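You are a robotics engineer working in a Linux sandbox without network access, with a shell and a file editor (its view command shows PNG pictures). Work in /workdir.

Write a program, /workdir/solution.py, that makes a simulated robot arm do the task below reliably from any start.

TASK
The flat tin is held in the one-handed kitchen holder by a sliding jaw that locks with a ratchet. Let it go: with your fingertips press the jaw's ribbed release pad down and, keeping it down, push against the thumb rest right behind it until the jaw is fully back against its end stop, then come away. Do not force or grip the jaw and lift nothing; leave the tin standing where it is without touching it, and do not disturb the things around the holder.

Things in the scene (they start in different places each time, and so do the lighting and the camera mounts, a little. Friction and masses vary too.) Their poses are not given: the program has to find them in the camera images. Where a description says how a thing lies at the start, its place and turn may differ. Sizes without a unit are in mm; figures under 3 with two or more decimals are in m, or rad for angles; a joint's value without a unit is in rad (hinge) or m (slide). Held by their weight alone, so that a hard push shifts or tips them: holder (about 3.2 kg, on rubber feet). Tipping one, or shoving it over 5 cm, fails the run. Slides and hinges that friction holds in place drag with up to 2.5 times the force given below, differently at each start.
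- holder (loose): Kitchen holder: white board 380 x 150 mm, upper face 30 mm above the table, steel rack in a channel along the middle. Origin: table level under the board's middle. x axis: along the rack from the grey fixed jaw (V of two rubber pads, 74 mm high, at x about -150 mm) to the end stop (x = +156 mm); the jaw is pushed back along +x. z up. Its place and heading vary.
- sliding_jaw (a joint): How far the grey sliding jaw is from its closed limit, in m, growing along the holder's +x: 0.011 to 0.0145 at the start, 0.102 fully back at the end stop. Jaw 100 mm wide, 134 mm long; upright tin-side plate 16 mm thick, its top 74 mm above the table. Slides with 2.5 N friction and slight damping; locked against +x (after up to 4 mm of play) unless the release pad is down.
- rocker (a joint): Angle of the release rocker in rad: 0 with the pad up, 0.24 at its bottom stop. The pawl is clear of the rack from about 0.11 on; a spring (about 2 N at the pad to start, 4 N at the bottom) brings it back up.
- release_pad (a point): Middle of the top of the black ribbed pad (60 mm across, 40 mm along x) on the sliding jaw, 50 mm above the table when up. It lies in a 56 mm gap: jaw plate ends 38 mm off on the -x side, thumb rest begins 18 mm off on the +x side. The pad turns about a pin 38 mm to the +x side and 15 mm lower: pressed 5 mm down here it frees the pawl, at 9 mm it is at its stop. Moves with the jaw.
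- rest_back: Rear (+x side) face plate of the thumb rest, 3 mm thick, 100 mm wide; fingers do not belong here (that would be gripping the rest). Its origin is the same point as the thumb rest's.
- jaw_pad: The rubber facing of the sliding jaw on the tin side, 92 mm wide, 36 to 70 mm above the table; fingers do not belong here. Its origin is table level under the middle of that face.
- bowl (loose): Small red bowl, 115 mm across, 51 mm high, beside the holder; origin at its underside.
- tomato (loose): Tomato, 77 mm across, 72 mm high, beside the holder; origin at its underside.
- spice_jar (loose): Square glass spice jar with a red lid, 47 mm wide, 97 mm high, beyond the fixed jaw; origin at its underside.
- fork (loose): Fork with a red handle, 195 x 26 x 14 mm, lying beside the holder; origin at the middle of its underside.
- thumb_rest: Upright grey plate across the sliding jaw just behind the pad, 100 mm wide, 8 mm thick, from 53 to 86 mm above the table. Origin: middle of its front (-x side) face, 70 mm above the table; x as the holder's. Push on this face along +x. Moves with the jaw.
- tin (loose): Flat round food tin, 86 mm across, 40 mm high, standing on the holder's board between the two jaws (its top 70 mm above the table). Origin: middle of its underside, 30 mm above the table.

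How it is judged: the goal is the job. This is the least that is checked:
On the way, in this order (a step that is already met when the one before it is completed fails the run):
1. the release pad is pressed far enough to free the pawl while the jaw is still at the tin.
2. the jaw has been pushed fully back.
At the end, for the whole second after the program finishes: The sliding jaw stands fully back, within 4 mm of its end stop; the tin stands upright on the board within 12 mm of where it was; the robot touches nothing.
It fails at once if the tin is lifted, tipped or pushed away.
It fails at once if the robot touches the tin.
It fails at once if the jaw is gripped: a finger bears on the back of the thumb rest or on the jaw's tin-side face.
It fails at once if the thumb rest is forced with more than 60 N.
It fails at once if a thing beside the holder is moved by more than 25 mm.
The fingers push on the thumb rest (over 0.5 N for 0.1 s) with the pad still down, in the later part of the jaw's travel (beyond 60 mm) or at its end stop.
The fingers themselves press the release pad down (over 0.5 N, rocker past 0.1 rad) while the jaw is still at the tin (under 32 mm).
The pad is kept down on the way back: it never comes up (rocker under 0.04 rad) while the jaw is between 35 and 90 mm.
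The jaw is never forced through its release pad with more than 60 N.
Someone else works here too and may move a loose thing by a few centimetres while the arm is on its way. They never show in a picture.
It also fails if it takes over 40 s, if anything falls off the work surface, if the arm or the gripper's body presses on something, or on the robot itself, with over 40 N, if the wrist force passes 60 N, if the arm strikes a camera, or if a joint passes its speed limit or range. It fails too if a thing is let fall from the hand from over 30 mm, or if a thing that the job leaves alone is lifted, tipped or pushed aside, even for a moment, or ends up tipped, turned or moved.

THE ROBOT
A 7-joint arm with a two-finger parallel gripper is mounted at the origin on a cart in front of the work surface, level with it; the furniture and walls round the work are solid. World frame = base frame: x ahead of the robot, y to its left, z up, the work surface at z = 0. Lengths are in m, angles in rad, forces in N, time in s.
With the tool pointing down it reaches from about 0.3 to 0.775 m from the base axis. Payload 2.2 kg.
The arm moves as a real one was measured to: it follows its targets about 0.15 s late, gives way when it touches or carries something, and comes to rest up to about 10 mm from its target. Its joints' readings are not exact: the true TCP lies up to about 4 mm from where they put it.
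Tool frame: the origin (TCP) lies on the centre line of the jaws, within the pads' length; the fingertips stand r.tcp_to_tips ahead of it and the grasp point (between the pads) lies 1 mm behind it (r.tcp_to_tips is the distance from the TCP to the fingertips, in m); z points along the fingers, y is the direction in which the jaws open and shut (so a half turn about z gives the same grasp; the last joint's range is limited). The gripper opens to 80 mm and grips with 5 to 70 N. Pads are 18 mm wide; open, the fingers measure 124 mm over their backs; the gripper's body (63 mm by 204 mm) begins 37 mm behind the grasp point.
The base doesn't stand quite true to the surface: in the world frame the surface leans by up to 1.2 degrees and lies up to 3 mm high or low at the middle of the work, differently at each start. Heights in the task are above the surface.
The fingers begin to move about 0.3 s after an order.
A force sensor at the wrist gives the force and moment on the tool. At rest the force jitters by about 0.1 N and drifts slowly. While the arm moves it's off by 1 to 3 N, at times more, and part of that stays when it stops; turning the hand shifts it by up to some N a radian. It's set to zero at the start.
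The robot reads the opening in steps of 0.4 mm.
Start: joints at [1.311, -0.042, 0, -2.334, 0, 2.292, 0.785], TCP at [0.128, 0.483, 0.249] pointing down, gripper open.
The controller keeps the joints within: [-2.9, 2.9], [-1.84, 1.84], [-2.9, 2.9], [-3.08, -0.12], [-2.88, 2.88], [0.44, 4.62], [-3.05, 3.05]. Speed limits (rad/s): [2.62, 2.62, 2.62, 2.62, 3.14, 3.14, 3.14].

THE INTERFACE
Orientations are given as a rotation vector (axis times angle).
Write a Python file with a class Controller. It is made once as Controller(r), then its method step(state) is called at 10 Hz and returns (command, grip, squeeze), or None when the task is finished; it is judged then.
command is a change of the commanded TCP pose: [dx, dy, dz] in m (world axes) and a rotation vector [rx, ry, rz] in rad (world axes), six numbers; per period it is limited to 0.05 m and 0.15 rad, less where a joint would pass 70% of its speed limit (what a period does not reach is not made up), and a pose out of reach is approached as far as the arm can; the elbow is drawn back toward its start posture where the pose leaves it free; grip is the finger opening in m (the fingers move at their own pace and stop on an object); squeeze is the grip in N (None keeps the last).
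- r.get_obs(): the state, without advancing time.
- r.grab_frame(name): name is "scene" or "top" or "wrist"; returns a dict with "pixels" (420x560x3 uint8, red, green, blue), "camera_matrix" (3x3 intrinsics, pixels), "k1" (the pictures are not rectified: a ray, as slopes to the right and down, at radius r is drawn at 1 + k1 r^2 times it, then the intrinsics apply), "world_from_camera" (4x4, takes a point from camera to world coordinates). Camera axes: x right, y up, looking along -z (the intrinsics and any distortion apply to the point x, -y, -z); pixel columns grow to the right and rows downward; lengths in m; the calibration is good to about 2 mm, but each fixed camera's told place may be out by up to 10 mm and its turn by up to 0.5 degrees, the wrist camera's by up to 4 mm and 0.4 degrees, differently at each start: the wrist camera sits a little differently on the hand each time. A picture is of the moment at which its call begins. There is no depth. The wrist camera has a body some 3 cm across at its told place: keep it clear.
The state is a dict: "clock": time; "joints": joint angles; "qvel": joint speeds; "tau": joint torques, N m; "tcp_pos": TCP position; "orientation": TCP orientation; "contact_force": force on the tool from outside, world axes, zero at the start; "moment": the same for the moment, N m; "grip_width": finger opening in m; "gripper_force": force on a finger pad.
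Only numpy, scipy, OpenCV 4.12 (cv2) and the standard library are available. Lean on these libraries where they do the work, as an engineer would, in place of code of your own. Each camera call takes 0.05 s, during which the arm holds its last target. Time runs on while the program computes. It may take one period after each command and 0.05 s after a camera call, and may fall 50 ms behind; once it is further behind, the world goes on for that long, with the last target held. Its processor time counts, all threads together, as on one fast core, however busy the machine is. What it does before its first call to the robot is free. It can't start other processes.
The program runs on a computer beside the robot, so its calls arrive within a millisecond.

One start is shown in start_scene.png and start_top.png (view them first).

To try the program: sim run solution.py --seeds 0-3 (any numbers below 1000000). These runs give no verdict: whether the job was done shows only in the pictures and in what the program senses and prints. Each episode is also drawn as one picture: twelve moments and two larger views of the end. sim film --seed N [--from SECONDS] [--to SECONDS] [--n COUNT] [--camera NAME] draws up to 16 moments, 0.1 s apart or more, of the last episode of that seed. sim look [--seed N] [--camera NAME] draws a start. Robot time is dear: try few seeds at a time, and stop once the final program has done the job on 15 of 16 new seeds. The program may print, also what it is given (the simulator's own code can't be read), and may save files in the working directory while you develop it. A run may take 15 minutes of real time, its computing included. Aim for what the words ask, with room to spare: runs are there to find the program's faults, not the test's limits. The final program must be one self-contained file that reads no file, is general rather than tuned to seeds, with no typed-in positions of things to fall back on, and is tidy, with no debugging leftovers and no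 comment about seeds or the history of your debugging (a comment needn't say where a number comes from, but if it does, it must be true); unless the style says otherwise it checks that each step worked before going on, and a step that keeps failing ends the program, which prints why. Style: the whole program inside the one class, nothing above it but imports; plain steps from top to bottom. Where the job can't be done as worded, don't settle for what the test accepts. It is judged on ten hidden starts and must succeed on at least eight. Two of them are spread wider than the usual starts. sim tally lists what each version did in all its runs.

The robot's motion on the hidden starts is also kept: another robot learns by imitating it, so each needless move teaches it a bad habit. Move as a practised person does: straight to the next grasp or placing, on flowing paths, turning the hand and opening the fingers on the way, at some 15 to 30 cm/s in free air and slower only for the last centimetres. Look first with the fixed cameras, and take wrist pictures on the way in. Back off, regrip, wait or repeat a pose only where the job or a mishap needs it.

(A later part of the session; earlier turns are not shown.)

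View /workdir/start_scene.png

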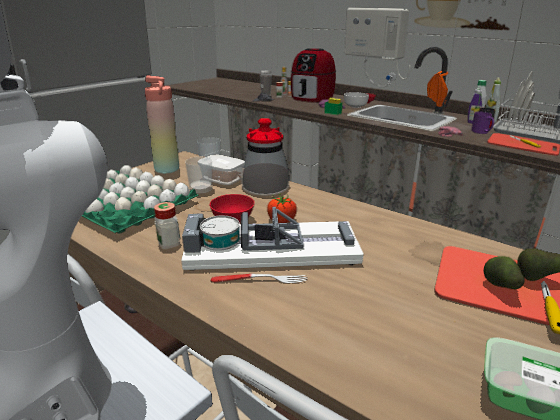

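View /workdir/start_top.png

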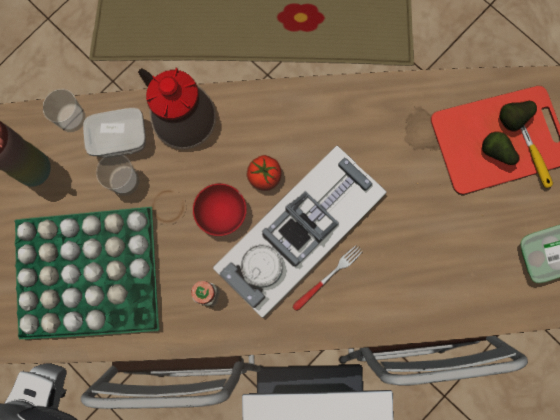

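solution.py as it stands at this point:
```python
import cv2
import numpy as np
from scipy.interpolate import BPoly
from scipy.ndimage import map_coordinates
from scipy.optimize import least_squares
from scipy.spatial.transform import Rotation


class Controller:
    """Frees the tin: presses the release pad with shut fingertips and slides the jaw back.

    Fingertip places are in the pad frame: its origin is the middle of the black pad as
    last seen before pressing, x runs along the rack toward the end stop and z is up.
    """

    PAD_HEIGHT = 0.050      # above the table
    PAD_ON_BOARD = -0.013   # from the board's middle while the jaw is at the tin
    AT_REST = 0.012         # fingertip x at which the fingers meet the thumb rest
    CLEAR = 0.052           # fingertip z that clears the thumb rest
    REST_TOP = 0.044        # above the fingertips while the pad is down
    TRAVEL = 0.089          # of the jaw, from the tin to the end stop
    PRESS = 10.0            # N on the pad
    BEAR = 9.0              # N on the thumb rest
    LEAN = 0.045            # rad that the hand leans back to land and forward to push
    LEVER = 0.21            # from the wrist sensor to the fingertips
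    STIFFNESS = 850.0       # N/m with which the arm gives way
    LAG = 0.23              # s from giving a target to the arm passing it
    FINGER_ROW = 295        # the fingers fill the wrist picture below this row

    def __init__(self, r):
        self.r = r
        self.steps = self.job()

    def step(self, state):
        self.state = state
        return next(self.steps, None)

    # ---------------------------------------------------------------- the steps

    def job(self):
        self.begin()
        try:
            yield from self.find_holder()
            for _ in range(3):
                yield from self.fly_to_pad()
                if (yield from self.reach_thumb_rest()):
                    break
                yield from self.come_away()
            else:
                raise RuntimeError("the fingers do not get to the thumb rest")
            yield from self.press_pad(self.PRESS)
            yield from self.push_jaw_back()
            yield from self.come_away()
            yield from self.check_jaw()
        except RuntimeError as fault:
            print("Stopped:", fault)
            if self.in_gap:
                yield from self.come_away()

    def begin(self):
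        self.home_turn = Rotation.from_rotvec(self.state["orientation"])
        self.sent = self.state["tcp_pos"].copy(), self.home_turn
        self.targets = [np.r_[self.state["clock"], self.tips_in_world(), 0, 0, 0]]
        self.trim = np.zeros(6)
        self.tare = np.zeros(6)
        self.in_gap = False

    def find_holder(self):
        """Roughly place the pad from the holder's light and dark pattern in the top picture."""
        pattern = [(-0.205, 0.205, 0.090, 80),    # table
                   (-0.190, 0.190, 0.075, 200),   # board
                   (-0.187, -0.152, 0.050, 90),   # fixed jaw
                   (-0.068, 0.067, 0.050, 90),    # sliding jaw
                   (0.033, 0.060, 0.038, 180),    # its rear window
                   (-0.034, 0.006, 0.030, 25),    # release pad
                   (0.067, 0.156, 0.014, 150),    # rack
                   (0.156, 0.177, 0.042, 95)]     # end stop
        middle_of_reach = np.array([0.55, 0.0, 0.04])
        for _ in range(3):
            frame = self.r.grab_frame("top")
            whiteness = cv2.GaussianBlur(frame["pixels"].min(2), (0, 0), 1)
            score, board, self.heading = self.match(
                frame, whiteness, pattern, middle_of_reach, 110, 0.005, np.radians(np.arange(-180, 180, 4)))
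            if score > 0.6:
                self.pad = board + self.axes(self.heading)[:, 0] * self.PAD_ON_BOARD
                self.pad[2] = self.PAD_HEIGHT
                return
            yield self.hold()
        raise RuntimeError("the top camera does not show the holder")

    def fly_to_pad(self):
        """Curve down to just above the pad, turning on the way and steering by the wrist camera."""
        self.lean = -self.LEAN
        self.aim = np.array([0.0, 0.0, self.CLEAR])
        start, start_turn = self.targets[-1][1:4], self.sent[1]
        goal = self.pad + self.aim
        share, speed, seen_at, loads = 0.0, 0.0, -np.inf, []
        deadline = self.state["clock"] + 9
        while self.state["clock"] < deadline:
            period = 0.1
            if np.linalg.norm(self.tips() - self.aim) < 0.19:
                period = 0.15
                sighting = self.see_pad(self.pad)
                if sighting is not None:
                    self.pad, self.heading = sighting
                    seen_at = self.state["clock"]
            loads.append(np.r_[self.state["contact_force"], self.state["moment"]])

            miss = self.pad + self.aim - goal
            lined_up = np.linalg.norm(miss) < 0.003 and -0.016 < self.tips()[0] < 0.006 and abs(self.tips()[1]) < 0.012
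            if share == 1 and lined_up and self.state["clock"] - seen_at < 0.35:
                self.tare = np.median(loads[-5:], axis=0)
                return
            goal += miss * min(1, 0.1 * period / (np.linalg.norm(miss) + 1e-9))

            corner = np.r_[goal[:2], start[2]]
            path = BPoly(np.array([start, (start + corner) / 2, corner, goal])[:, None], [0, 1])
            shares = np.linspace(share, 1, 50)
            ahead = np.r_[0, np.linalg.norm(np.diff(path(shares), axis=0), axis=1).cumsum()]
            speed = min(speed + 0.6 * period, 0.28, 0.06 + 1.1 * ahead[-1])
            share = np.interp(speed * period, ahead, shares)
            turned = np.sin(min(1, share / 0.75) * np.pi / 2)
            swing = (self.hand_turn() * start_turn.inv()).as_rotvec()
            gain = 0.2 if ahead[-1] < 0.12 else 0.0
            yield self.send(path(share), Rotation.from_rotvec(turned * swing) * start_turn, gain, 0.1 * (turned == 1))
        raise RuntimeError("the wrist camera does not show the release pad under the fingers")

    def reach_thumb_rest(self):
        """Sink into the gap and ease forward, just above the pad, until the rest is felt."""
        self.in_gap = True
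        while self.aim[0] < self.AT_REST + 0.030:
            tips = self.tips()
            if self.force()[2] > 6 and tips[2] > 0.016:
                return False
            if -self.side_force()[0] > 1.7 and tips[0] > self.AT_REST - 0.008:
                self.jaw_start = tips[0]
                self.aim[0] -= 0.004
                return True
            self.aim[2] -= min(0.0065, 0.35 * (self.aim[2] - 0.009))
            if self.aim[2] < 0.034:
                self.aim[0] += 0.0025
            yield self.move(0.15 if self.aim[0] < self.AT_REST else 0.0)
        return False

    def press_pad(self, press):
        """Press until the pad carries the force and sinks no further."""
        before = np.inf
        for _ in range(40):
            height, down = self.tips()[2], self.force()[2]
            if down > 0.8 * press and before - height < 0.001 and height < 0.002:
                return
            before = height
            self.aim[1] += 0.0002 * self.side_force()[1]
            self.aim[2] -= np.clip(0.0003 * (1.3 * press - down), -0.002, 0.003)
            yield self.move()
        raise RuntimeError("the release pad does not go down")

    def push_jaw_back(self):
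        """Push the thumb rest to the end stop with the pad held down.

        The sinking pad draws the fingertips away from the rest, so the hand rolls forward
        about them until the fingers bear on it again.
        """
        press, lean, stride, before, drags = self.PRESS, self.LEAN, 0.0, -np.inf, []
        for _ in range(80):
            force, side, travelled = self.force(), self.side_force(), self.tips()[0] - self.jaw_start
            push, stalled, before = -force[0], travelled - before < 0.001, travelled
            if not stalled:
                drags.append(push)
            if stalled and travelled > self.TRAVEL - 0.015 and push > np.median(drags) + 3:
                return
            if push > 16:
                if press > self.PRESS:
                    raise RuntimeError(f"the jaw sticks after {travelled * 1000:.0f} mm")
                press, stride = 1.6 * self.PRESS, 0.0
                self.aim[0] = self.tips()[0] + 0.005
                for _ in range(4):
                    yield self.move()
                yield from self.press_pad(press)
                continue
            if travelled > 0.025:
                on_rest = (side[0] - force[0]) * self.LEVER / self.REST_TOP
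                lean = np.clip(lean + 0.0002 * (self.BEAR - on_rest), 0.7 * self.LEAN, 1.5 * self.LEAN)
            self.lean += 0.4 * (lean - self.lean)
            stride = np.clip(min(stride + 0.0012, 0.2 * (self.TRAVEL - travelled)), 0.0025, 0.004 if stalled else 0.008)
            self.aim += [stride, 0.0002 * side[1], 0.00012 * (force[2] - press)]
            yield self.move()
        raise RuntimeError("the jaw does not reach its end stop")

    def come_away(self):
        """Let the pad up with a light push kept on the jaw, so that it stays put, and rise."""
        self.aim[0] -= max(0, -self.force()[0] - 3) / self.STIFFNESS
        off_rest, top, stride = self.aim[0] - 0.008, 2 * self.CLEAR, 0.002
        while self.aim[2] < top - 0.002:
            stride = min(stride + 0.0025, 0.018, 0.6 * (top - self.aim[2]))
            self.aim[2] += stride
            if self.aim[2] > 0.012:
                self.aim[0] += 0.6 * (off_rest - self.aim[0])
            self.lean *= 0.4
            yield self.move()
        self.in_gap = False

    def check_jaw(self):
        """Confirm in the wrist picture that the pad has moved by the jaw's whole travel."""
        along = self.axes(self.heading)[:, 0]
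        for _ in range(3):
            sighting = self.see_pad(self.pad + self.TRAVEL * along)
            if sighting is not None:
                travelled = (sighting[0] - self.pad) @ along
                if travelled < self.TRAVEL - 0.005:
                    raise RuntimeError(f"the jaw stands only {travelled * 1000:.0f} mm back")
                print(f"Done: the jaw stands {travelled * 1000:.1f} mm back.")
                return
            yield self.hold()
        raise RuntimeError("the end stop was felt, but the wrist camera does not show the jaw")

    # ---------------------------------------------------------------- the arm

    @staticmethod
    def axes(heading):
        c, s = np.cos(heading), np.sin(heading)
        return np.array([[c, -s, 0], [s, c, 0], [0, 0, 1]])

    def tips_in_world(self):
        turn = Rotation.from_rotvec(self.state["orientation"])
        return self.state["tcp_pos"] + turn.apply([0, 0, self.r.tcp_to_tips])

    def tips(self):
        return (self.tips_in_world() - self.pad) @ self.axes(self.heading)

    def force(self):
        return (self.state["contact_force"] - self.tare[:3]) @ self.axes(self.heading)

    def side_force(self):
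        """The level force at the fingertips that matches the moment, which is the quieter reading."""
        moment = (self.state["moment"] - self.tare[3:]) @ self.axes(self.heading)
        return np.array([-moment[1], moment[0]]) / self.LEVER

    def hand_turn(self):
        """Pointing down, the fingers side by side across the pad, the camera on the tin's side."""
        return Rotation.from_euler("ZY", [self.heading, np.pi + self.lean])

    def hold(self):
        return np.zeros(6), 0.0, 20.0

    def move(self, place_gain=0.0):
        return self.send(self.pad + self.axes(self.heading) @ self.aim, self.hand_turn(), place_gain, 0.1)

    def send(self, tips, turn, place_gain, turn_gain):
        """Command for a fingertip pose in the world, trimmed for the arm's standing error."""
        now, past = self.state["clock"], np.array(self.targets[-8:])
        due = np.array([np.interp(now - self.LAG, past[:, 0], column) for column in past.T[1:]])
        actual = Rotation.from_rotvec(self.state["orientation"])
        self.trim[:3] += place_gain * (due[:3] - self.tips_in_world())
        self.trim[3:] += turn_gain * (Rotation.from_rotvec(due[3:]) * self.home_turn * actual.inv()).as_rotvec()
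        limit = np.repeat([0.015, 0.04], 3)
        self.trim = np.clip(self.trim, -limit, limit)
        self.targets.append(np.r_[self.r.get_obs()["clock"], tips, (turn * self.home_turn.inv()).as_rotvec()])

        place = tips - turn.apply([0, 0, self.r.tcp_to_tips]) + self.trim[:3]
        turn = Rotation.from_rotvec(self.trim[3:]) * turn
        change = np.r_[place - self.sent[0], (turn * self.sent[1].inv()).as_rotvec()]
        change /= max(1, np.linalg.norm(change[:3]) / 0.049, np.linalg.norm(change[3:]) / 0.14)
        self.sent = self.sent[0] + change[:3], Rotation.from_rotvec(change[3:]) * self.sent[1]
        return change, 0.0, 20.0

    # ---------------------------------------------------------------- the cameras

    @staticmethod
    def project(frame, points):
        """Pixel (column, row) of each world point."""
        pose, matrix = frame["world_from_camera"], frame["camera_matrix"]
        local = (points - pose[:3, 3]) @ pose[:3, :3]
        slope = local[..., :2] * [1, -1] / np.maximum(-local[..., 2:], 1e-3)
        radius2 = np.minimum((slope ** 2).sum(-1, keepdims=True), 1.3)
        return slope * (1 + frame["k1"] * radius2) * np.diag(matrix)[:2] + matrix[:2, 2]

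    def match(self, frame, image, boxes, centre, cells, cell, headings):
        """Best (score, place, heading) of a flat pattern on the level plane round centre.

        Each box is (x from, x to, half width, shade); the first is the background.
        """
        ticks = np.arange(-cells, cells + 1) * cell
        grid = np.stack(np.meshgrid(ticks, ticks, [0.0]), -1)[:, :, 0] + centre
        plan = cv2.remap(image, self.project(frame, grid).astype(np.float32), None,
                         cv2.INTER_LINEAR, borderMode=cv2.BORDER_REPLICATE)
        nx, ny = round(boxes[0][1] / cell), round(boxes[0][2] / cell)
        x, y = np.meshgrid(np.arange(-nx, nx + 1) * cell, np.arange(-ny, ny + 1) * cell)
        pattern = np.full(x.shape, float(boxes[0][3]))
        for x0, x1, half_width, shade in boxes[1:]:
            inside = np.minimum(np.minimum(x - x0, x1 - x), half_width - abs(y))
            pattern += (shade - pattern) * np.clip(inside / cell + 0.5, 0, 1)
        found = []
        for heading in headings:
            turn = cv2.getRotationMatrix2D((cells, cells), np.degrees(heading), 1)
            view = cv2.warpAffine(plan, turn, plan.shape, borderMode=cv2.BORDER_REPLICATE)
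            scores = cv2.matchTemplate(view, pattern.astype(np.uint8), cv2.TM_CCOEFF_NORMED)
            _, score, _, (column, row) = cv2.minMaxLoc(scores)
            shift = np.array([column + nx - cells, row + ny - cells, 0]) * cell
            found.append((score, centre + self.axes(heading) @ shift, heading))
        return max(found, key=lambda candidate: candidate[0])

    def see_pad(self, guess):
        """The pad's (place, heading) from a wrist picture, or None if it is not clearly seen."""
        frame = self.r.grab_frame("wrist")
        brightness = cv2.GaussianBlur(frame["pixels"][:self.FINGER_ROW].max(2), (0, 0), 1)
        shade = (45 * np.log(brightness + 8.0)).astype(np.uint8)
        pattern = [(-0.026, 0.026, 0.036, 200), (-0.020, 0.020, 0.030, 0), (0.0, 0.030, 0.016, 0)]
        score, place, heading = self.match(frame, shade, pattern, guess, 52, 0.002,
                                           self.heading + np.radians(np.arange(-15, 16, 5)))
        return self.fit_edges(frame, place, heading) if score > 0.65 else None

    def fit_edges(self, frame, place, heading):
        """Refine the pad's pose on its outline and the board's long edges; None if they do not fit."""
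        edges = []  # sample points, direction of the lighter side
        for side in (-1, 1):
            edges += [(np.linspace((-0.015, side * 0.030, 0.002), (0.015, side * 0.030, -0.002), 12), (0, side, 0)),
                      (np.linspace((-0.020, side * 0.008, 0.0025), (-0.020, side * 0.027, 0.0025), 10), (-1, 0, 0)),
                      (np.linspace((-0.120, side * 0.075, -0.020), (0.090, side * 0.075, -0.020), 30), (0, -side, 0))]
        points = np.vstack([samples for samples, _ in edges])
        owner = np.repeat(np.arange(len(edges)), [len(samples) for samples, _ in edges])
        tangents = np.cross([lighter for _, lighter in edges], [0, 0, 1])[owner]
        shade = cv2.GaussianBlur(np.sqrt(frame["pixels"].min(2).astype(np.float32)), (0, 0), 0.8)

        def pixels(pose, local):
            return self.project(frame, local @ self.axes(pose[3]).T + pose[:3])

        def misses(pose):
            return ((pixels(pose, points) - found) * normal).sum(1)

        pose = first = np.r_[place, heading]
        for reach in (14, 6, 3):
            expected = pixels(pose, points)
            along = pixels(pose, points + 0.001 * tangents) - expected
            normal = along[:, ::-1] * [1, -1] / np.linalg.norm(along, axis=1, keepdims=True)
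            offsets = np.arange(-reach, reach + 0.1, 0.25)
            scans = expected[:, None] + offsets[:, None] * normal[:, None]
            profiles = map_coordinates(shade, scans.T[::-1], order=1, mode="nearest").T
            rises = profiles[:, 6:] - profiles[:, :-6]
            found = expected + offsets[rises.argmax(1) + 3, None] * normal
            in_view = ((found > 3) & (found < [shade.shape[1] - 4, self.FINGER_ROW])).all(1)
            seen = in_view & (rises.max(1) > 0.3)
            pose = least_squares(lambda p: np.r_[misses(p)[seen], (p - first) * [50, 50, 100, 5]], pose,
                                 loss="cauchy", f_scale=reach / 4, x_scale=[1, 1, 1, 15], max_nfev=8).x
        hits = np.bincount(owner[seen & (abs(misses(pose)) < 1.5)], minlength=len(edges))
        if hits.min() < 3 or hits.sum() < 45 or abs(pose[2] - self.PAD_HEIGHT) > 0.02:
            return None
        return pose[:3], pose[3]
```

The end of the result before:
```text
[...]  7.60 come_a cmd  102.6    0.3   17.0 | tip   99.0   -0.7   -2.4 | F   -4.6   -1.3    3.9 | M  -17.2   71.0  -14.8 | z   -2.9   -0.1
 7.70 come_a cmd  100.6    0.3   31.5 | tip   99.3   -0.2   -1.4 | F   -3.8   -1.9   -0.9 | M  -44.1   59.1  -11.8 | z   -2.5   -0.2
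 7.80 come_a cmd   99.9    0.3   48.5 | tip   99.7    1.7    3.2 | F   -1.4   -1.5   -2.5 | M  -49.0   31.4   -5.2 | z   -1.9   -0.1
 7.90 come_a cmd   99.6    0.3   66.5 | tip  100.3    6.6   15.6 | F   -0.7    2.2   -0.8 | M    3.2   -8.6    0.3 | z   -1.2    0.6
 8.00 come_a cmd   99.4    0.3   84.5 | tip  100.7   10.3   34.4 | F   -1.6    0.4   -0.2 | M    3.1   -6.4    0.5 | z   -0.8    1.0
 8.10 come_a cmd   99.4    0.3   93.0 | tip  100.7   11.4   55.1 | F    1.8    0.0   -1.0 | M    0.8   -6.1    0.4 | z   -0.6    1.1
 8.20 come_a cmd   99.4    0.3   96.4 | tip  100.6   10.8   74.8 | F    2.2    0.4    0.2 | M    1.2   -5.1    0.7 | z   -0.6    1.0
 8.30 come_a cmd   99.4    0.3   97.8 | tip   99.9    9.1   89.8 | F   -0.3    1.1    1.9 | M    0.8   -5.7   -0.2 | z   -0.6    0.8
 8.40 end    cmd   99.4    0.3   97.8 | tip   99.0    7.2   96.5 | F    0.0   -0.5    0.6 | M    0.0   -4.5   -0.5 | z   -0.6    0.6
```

```bash
cd /workdir; python3 - <<'E'
s=open('solution.py').read()
def rep(a,b):
    global s
    assert s.count(a)==1,a
    s=s.replace(a,b)
rep("""            self.aim += [stride, 0.0002 * side[1], 0.00012 * (force[2] - press)]
""","""            excess = force[2] - np.clip(force[2], press + 1, press + 8)
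            self.aim += [stride, 0.0001 * side[1], 0.00012 * excess]
""")
rep("""        off_rest, top, stride = self.aim[0] - 0.008, 2 * self.CLEAR, 0.002
""","""        outward = (self.pad @ self.axes(self.heading))[:2] / np.linalg.norm(self.pad[:2])
        off_rest = self.aim[:2] - [0.009, 0] - 0.007 * outward  # the rising arm drifts outward
        top, stride = 2 * self.CLEAR, 0.002
""")
rep("self.aim[0] += 0.6 * (off_rest - self.aim[0])","self.aim[:2] += 0.6 * (off_rest - self.aim[:2])")
open('solution.py','w').write(s)
E
cat solution.py devtail.py > dev.py; sim run dev.py --seeds 5-10 | grep -v -e drawn -e printed; python3 plot.py 6
```

View /workdir/p0.png

```bash
cd /workdir; for s in $(seq 20 67); do p=$(sim look --seed $s --camera top | cut -d' ' -f2); mv $p data/t$s.png; done; cat > t4.py <<'E'
from solution import *
import glob,pickle
st,F=pickle.load(open(sorted(glob.glob('data/start*'))[0],'rb'))
class Rb:
    def grab_frame(s,n): return s.f
class C2(Controller):
    def match(s,*a):
        b=super().match(*a);s.sc=b[0];s.flip=super().match(*a[:-1],[h for h in a[-1] if np.cos(h-b[2])<.7])[0];return b
I=[]
for k in range(20,68):
    r=Rb();im=cv2.imread(f'data/t{k}.png');r.f=dict(F['top'],pixels=im[...,::-1].copy());C=C2(r);list(C.find_holder())
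    u=C.project(r.f,np.array([C.pad,C.pad+.15*C.axes(C.heading)[:,0]])).round().astype(int)
    cv2.arrowedLine(im,tuple(u[0]),tuple(u[1]),(0,255,0),2);im=im[50:370,130:500].copy()
    cv2.putText(im,'%d %.2f/%.2f h%.0f'%(k,C.sc,C.flip,np.degrees(C.heading)),(5,22),0,.8,(0,255,255),2);I.append(cv2.resize(im,None,fx=.66,fy=.66,interpolation=cv2.INTER_AREA))
cv2.imwrite('m.png',np.vstack([np.hstack(I[i:i+8]) for i in range(0,48,8)]))
E
python3 t4.py
```

View /workdir/m.png

```text
seed 5: ran (9.75 s)
  peaks (forces smoothed over 0.04 s; joint_speed as a share of its limit): {'wrist_N': 21.36, 'joint_speed': 0.24}
    Done: the jaw stands 91.7 mm back.
seed 6: ran (9.9 s)
  peaks (forces smoothed over 0.04 s; joint_speed as a share of its limit): {'wrist_N': 20.73, 'joint_speed': 0.23}
    Done: the jaw stands 88.8 mm back.
seed 7: ran (10.05 s)
  peaks (forces smoothed over 0.04 s; joint_speed as a share of its limit): {'wrist_N': 22.04, 'joint_speed': 0.23}
    Done: the jaw stands 91.2 mm back.
seed 8: ran (9.95 s)
  peaks (forces smoothed over 0.04 s; joint_speed as a share of its limit): {'wrist_N': 20.41, 'joint_speed': 0.22}
    Done: the jaw stands 91.3 mm back.
seed 9: ran (9.85 s)
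  peaks (forces smoothed over 0.04 s; joint_speed as a share of its limit): {'wrist_N': 20.59, 'joint_speed': 0.28}
    Done: the jaw stands 89.0 mm back.
seed 10: ran (9.85 s)
  peaks (forces smoothed over 0.04 s; joint_speed as a share of its limit): {'wrist_N': 20.13, 'joint_speed': 0.29}
    Done: the jaw stands 90.2 mm back.
6 run
pad [533.   28.7  46.8] h -92 top err 9/-0 seen 8/9 jump 0 touch [16.5  3.3  8.3] bottom -5.8 Fz [ 7.2 19. ] drag 6.4 N [11.3 15.  16.5] end 9.9 pull -0.7 up 1.6
pad [578.6 -54.1  54.3] h -104 top err 8/0 seen 8/8 jump 1 touch [13.9  4.9  8.9] bottom -9.5 Fz [14.1 18.8] drag 5.7 N [ 9.7 14.1 17.8] end 8.8 pull 1.2 up 2.6
pad [539.9 -27.   51.6] h -101 top err 4/1 seen 9/9 jump 1 touch [14.2  4.5  8.1] bottom -9.3 Fz [ 8.6 20.5] drag 6.2 N [14.7 16.5 18.4] end 10.7 pull -0.5 up 1.4
pad [558.3  41.6  50.4] h -102 top err 9/2 seen 9/9 jump 1 touch [12.6  4.   8.9] bottom -7.3 Fz [13.6 19.4] drag 6.7 N [16.3 19.  21.7] end 11.2 pull 1.5 up 0.5
pad [520.1 -96.1  48.9] h -121 top err 6/-3 seen 9/9 jump 3 touch [11.5  4.6  9. ] bottom -5.1 Fz [16.2 19. ] drag 2.8 N [ 9.9 11.8 12.5] end 7.8 pull 1.9 up 1.0
pad [562.8  -2.   50.3] h -72 top err 4/0 seen 8/9 jump 1 touch [13.8  1.1  9.8] bottom -6.9 Fz [ 9.2 19.4] drag 6.5 N [10.1 12.2 14.5] end 11.3 pull 0.2 up 1.1
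```

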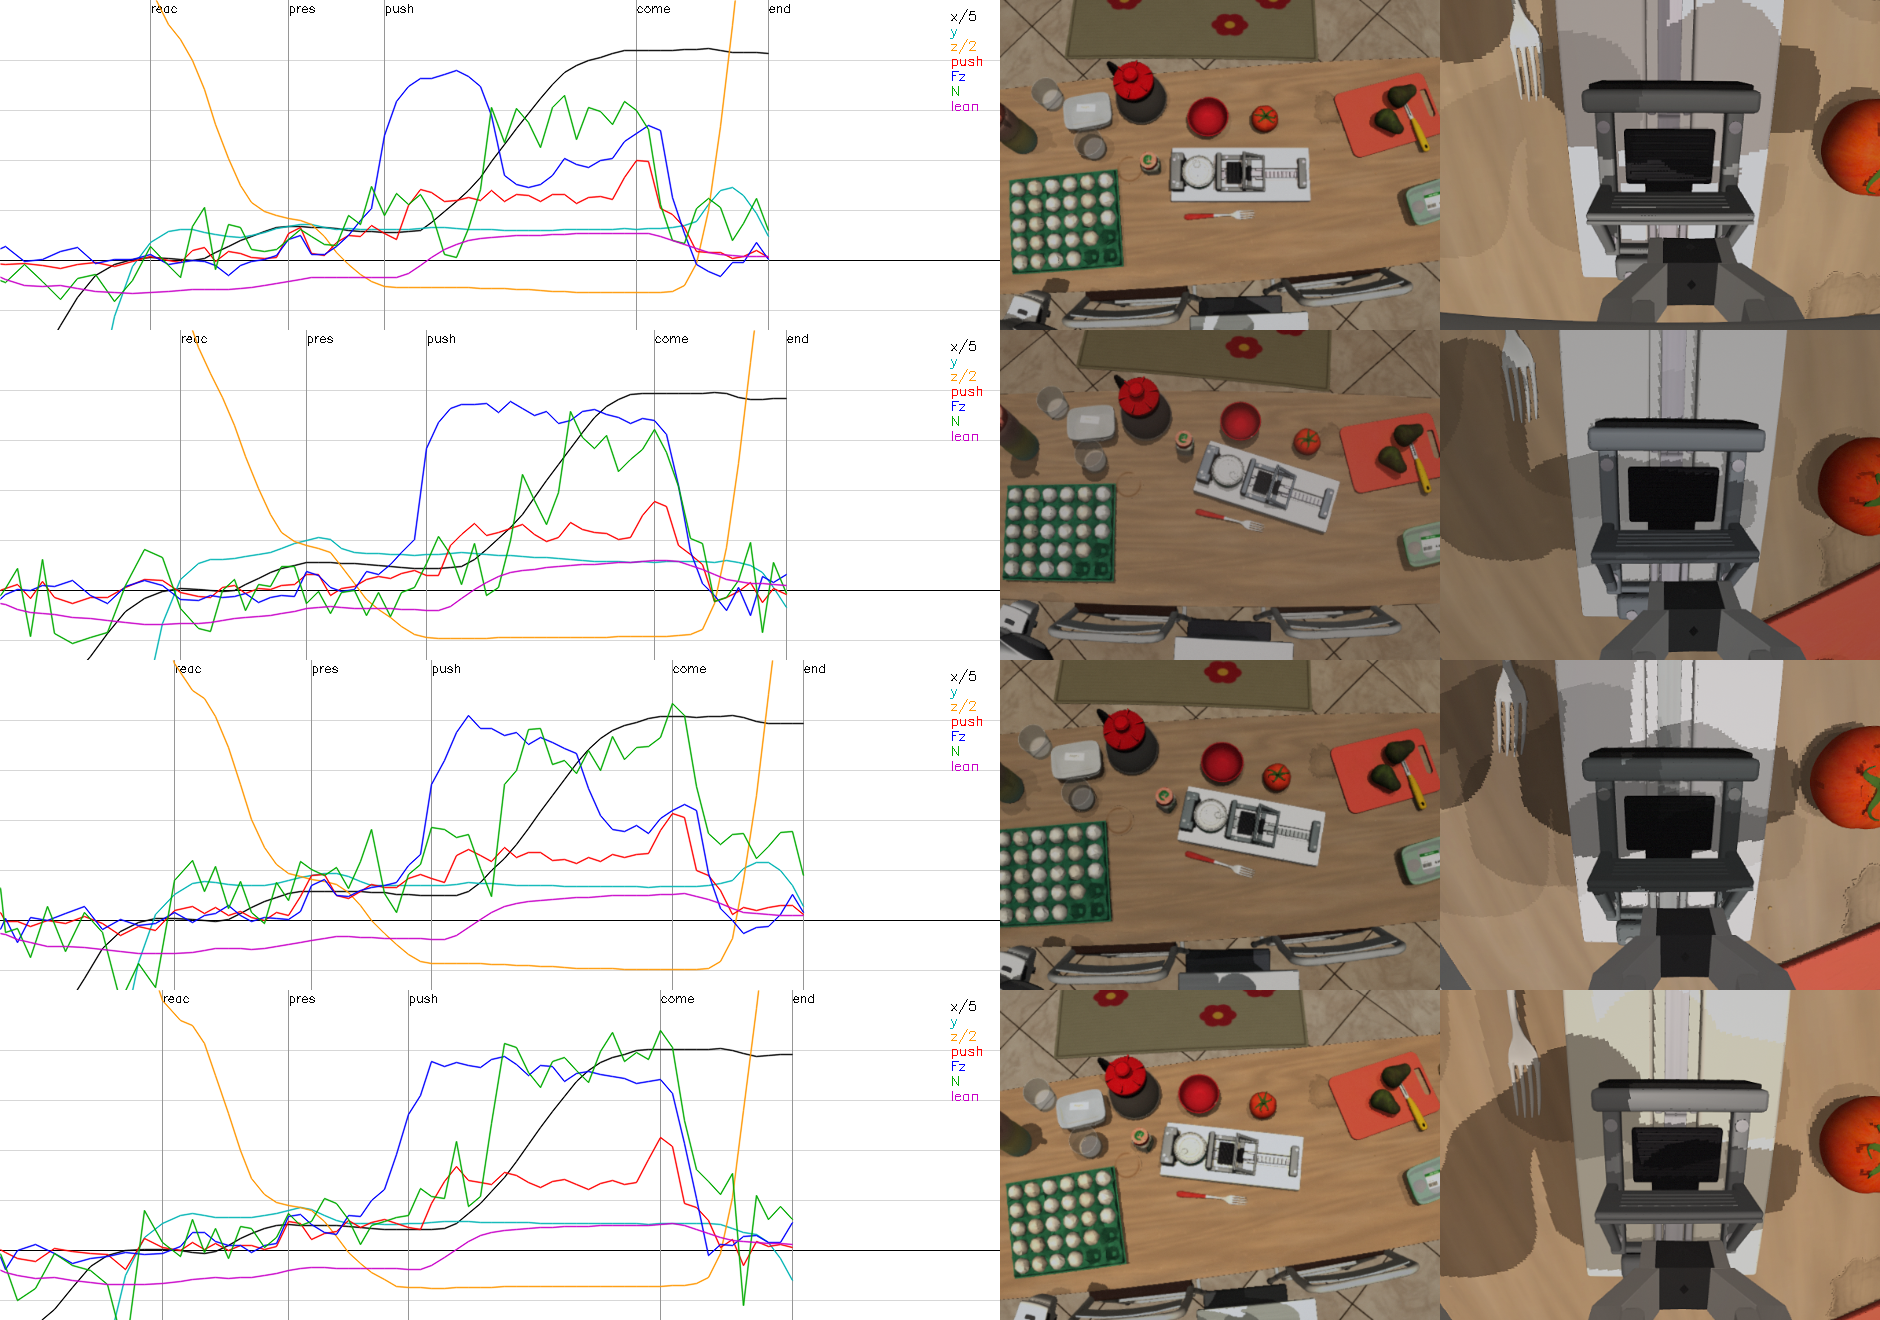

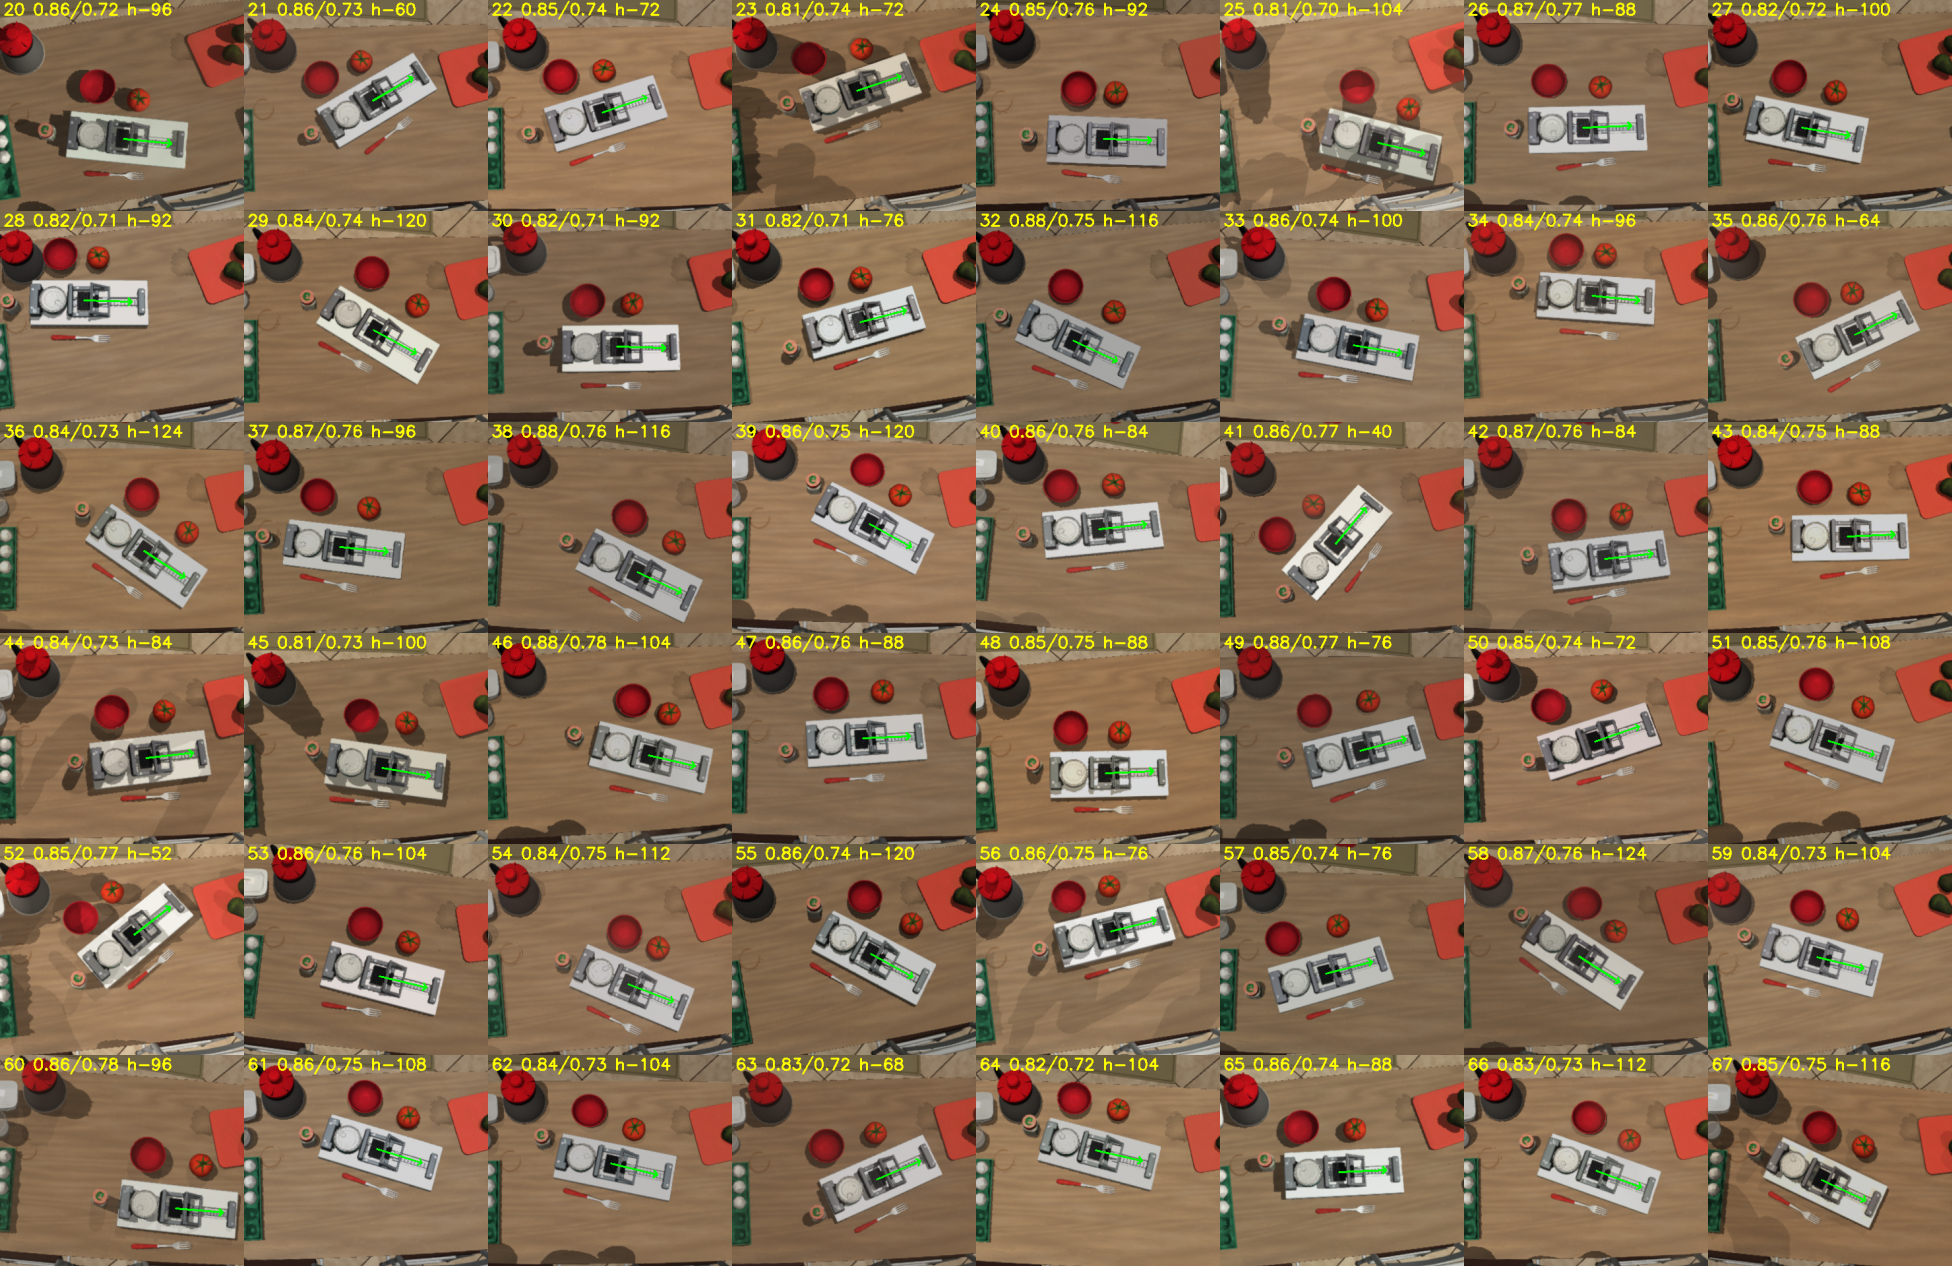

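```bash
cd /workdir; python3 - <<'E'
s=open('solution.py').read()
def rep(a,b):
    global s
    assert s.count(a)==1,a
    s=s.replace(a,b)
rep("""                    seen_at = self.state["clock"]
""","""                    seen_at = self.state["clock"]
                elif np.linalg.norm(self.tips()[:2]) < 0.04 and searched < 4:
                    # The only place near by where the pad can hide is behind the fingers.
                    self.pad = self.pad + 0.015 * self.axes(self.heading)[:, 0]
                    searched += 1
""")
rep("share, speed, seen_at, loads = 0.0, 0.0, -np.inf, []","share, speed, seen_at, searched, loads = 0.0, 0.0, None, 0, []")
rep("""self.state["clock"] - seen_at < 0.35""","""sighting is not None""")
rep("""                    seen_at = self.state["clock"]
""","")
rep("share, speed, seen_at, searched, loads = 0.0, 0.0, None, 0, []","share, speed, searched, loads = 0.0, 0.0, 0, []")
rep("            period = 0.1\n","            period, sighting = 0.1, None\n")
open('solution.py','w').write(s)
E
cat solution.py devtail.py > dev.py; cp dev.py devshift.py; cat >> devshift.py <<'E'
    def find_holder(s):
        yield from super().find_holder()
        import glob
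        dx,dy,dh=[(-.045,0,.1),(.04,.01,-.15),(-.03,.035,-.2),(-.01,-.045,.2)][len(glob.glob('data/c_*'))%1+int(abs(s.pad[0]*1e5))%4]
        print('inject',dx,dy,dh);s.pad=s.pad+s.axes(s.heading)@[dx,dy,0];s.heading+=dh
E
for s in 23 28 41 52 60; do sim run devshift.py --seeds $s | grep -v -e drawn -e printed; done; python3 plot.py 5; python3 -c "
import cv2,numpy as np;cv2.imwrite('m.png',np.vstack([cv2.imread('p0.png'),cv2.imread('p1.png')]))"
```

View /workdir/m.png

```text
seed 23: ran (9.5 s)
  peaks (forces smoothed over 0.04 s; joint_speed as a share of its limit): {'wrist_N': 18.01, 'joint_speed': 0.3}
    inject -0.01 -0.045 0.2
    Done: the jaw stands 88.8 mm back.
1 run
seed 28: ran (9.85 s)
  peaks (forces smoothed over 0.04 s; joint_speed as a share of its limit): {'wrist_N': 20.77, 'joint_speed': 0.35}
    inject -0.03 0.035 -0.2
    Done: the jaw stands 90.7 mm back.
1 run
seed 41: ran (9.35 s)
  peaks (forces smoothed over 0.04 s; joint_speed as a share of its limit): {'wrist_N': 16.34, 'joint_speed': 0.35}
    inject -0.03 0.035 -0.2
    Done: the jaw stands 91.3 mm back.
1 run
seed 52: ran (9.45 s)
  peaks (forces smoothed over 0.04 s; joint_speed as a share of its limit): {'wrist_N': 16.9, 'joint_speed': 0.35}
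    inject -0.045 0 0.1
    Done: the jaw stands 90.5 mm back.
1 run
seed 60: ran (9.45 s)
  peaks (forces smoothed over 0.04 s; joint_speed as a share of its limit): {'wrist_N': 22.99, 'joint_speed': 0.33}
    inject -0.045 0 0.1
    Done: the jaw stands 87.3 mm back.
1 run
pad [584.3 -40.   57.1] h -74 top err 49/10 seen 6/8 jump 4 touch [12.1  3.9 10.7] bottom -8.6 Fz [ 9.4 17.2] drag 4.4 N [ 2.7 11.3 12.3] end 8.5 pull 0.2 up 2.2
pad [604.1  92.1  53.2] h -95 top err 47/-13 seen 9/9 jump 1 touch [15.5  4.4  8.3] bottom -6.2 Fz [11.6 18.8] drag 3.8 N [10.8 13.6 16. ] end 7.4 pull 1.9 up 1.4
pad [516.9  16.8  54.5] h -40 top err 46/-11 seen 5/9 jump 0 touch [15.9  0.3  9.6] bottom -7.2 Fz [ 8.9 15.2] drag 5.3 N [ 7.9 14.4 19.9] end 9.9 pull -0.6 up 0.4
pad [590.8 -54.4  46.4] h -53 top err 37/7 seen 6/9 jump 1 touch [10.7  0.7 11.7] bottom -3.9 Fz [ 8.  14.8] drag 6.5 N [ 8.5 13.9 15.3] end 10.5 pull -0.5 up 2.4
pad [ 420.4 -174.2   46.8] h -91 top err 42/4 seen 5/9 jump 2 touch [15.5  0.4  9.7] bottom -4.6 Fz [ 8.8 21.3] drag 5.0 N [ 4.7 10.2 11.3] end 9.2 pull 1.8 up 2.6
```

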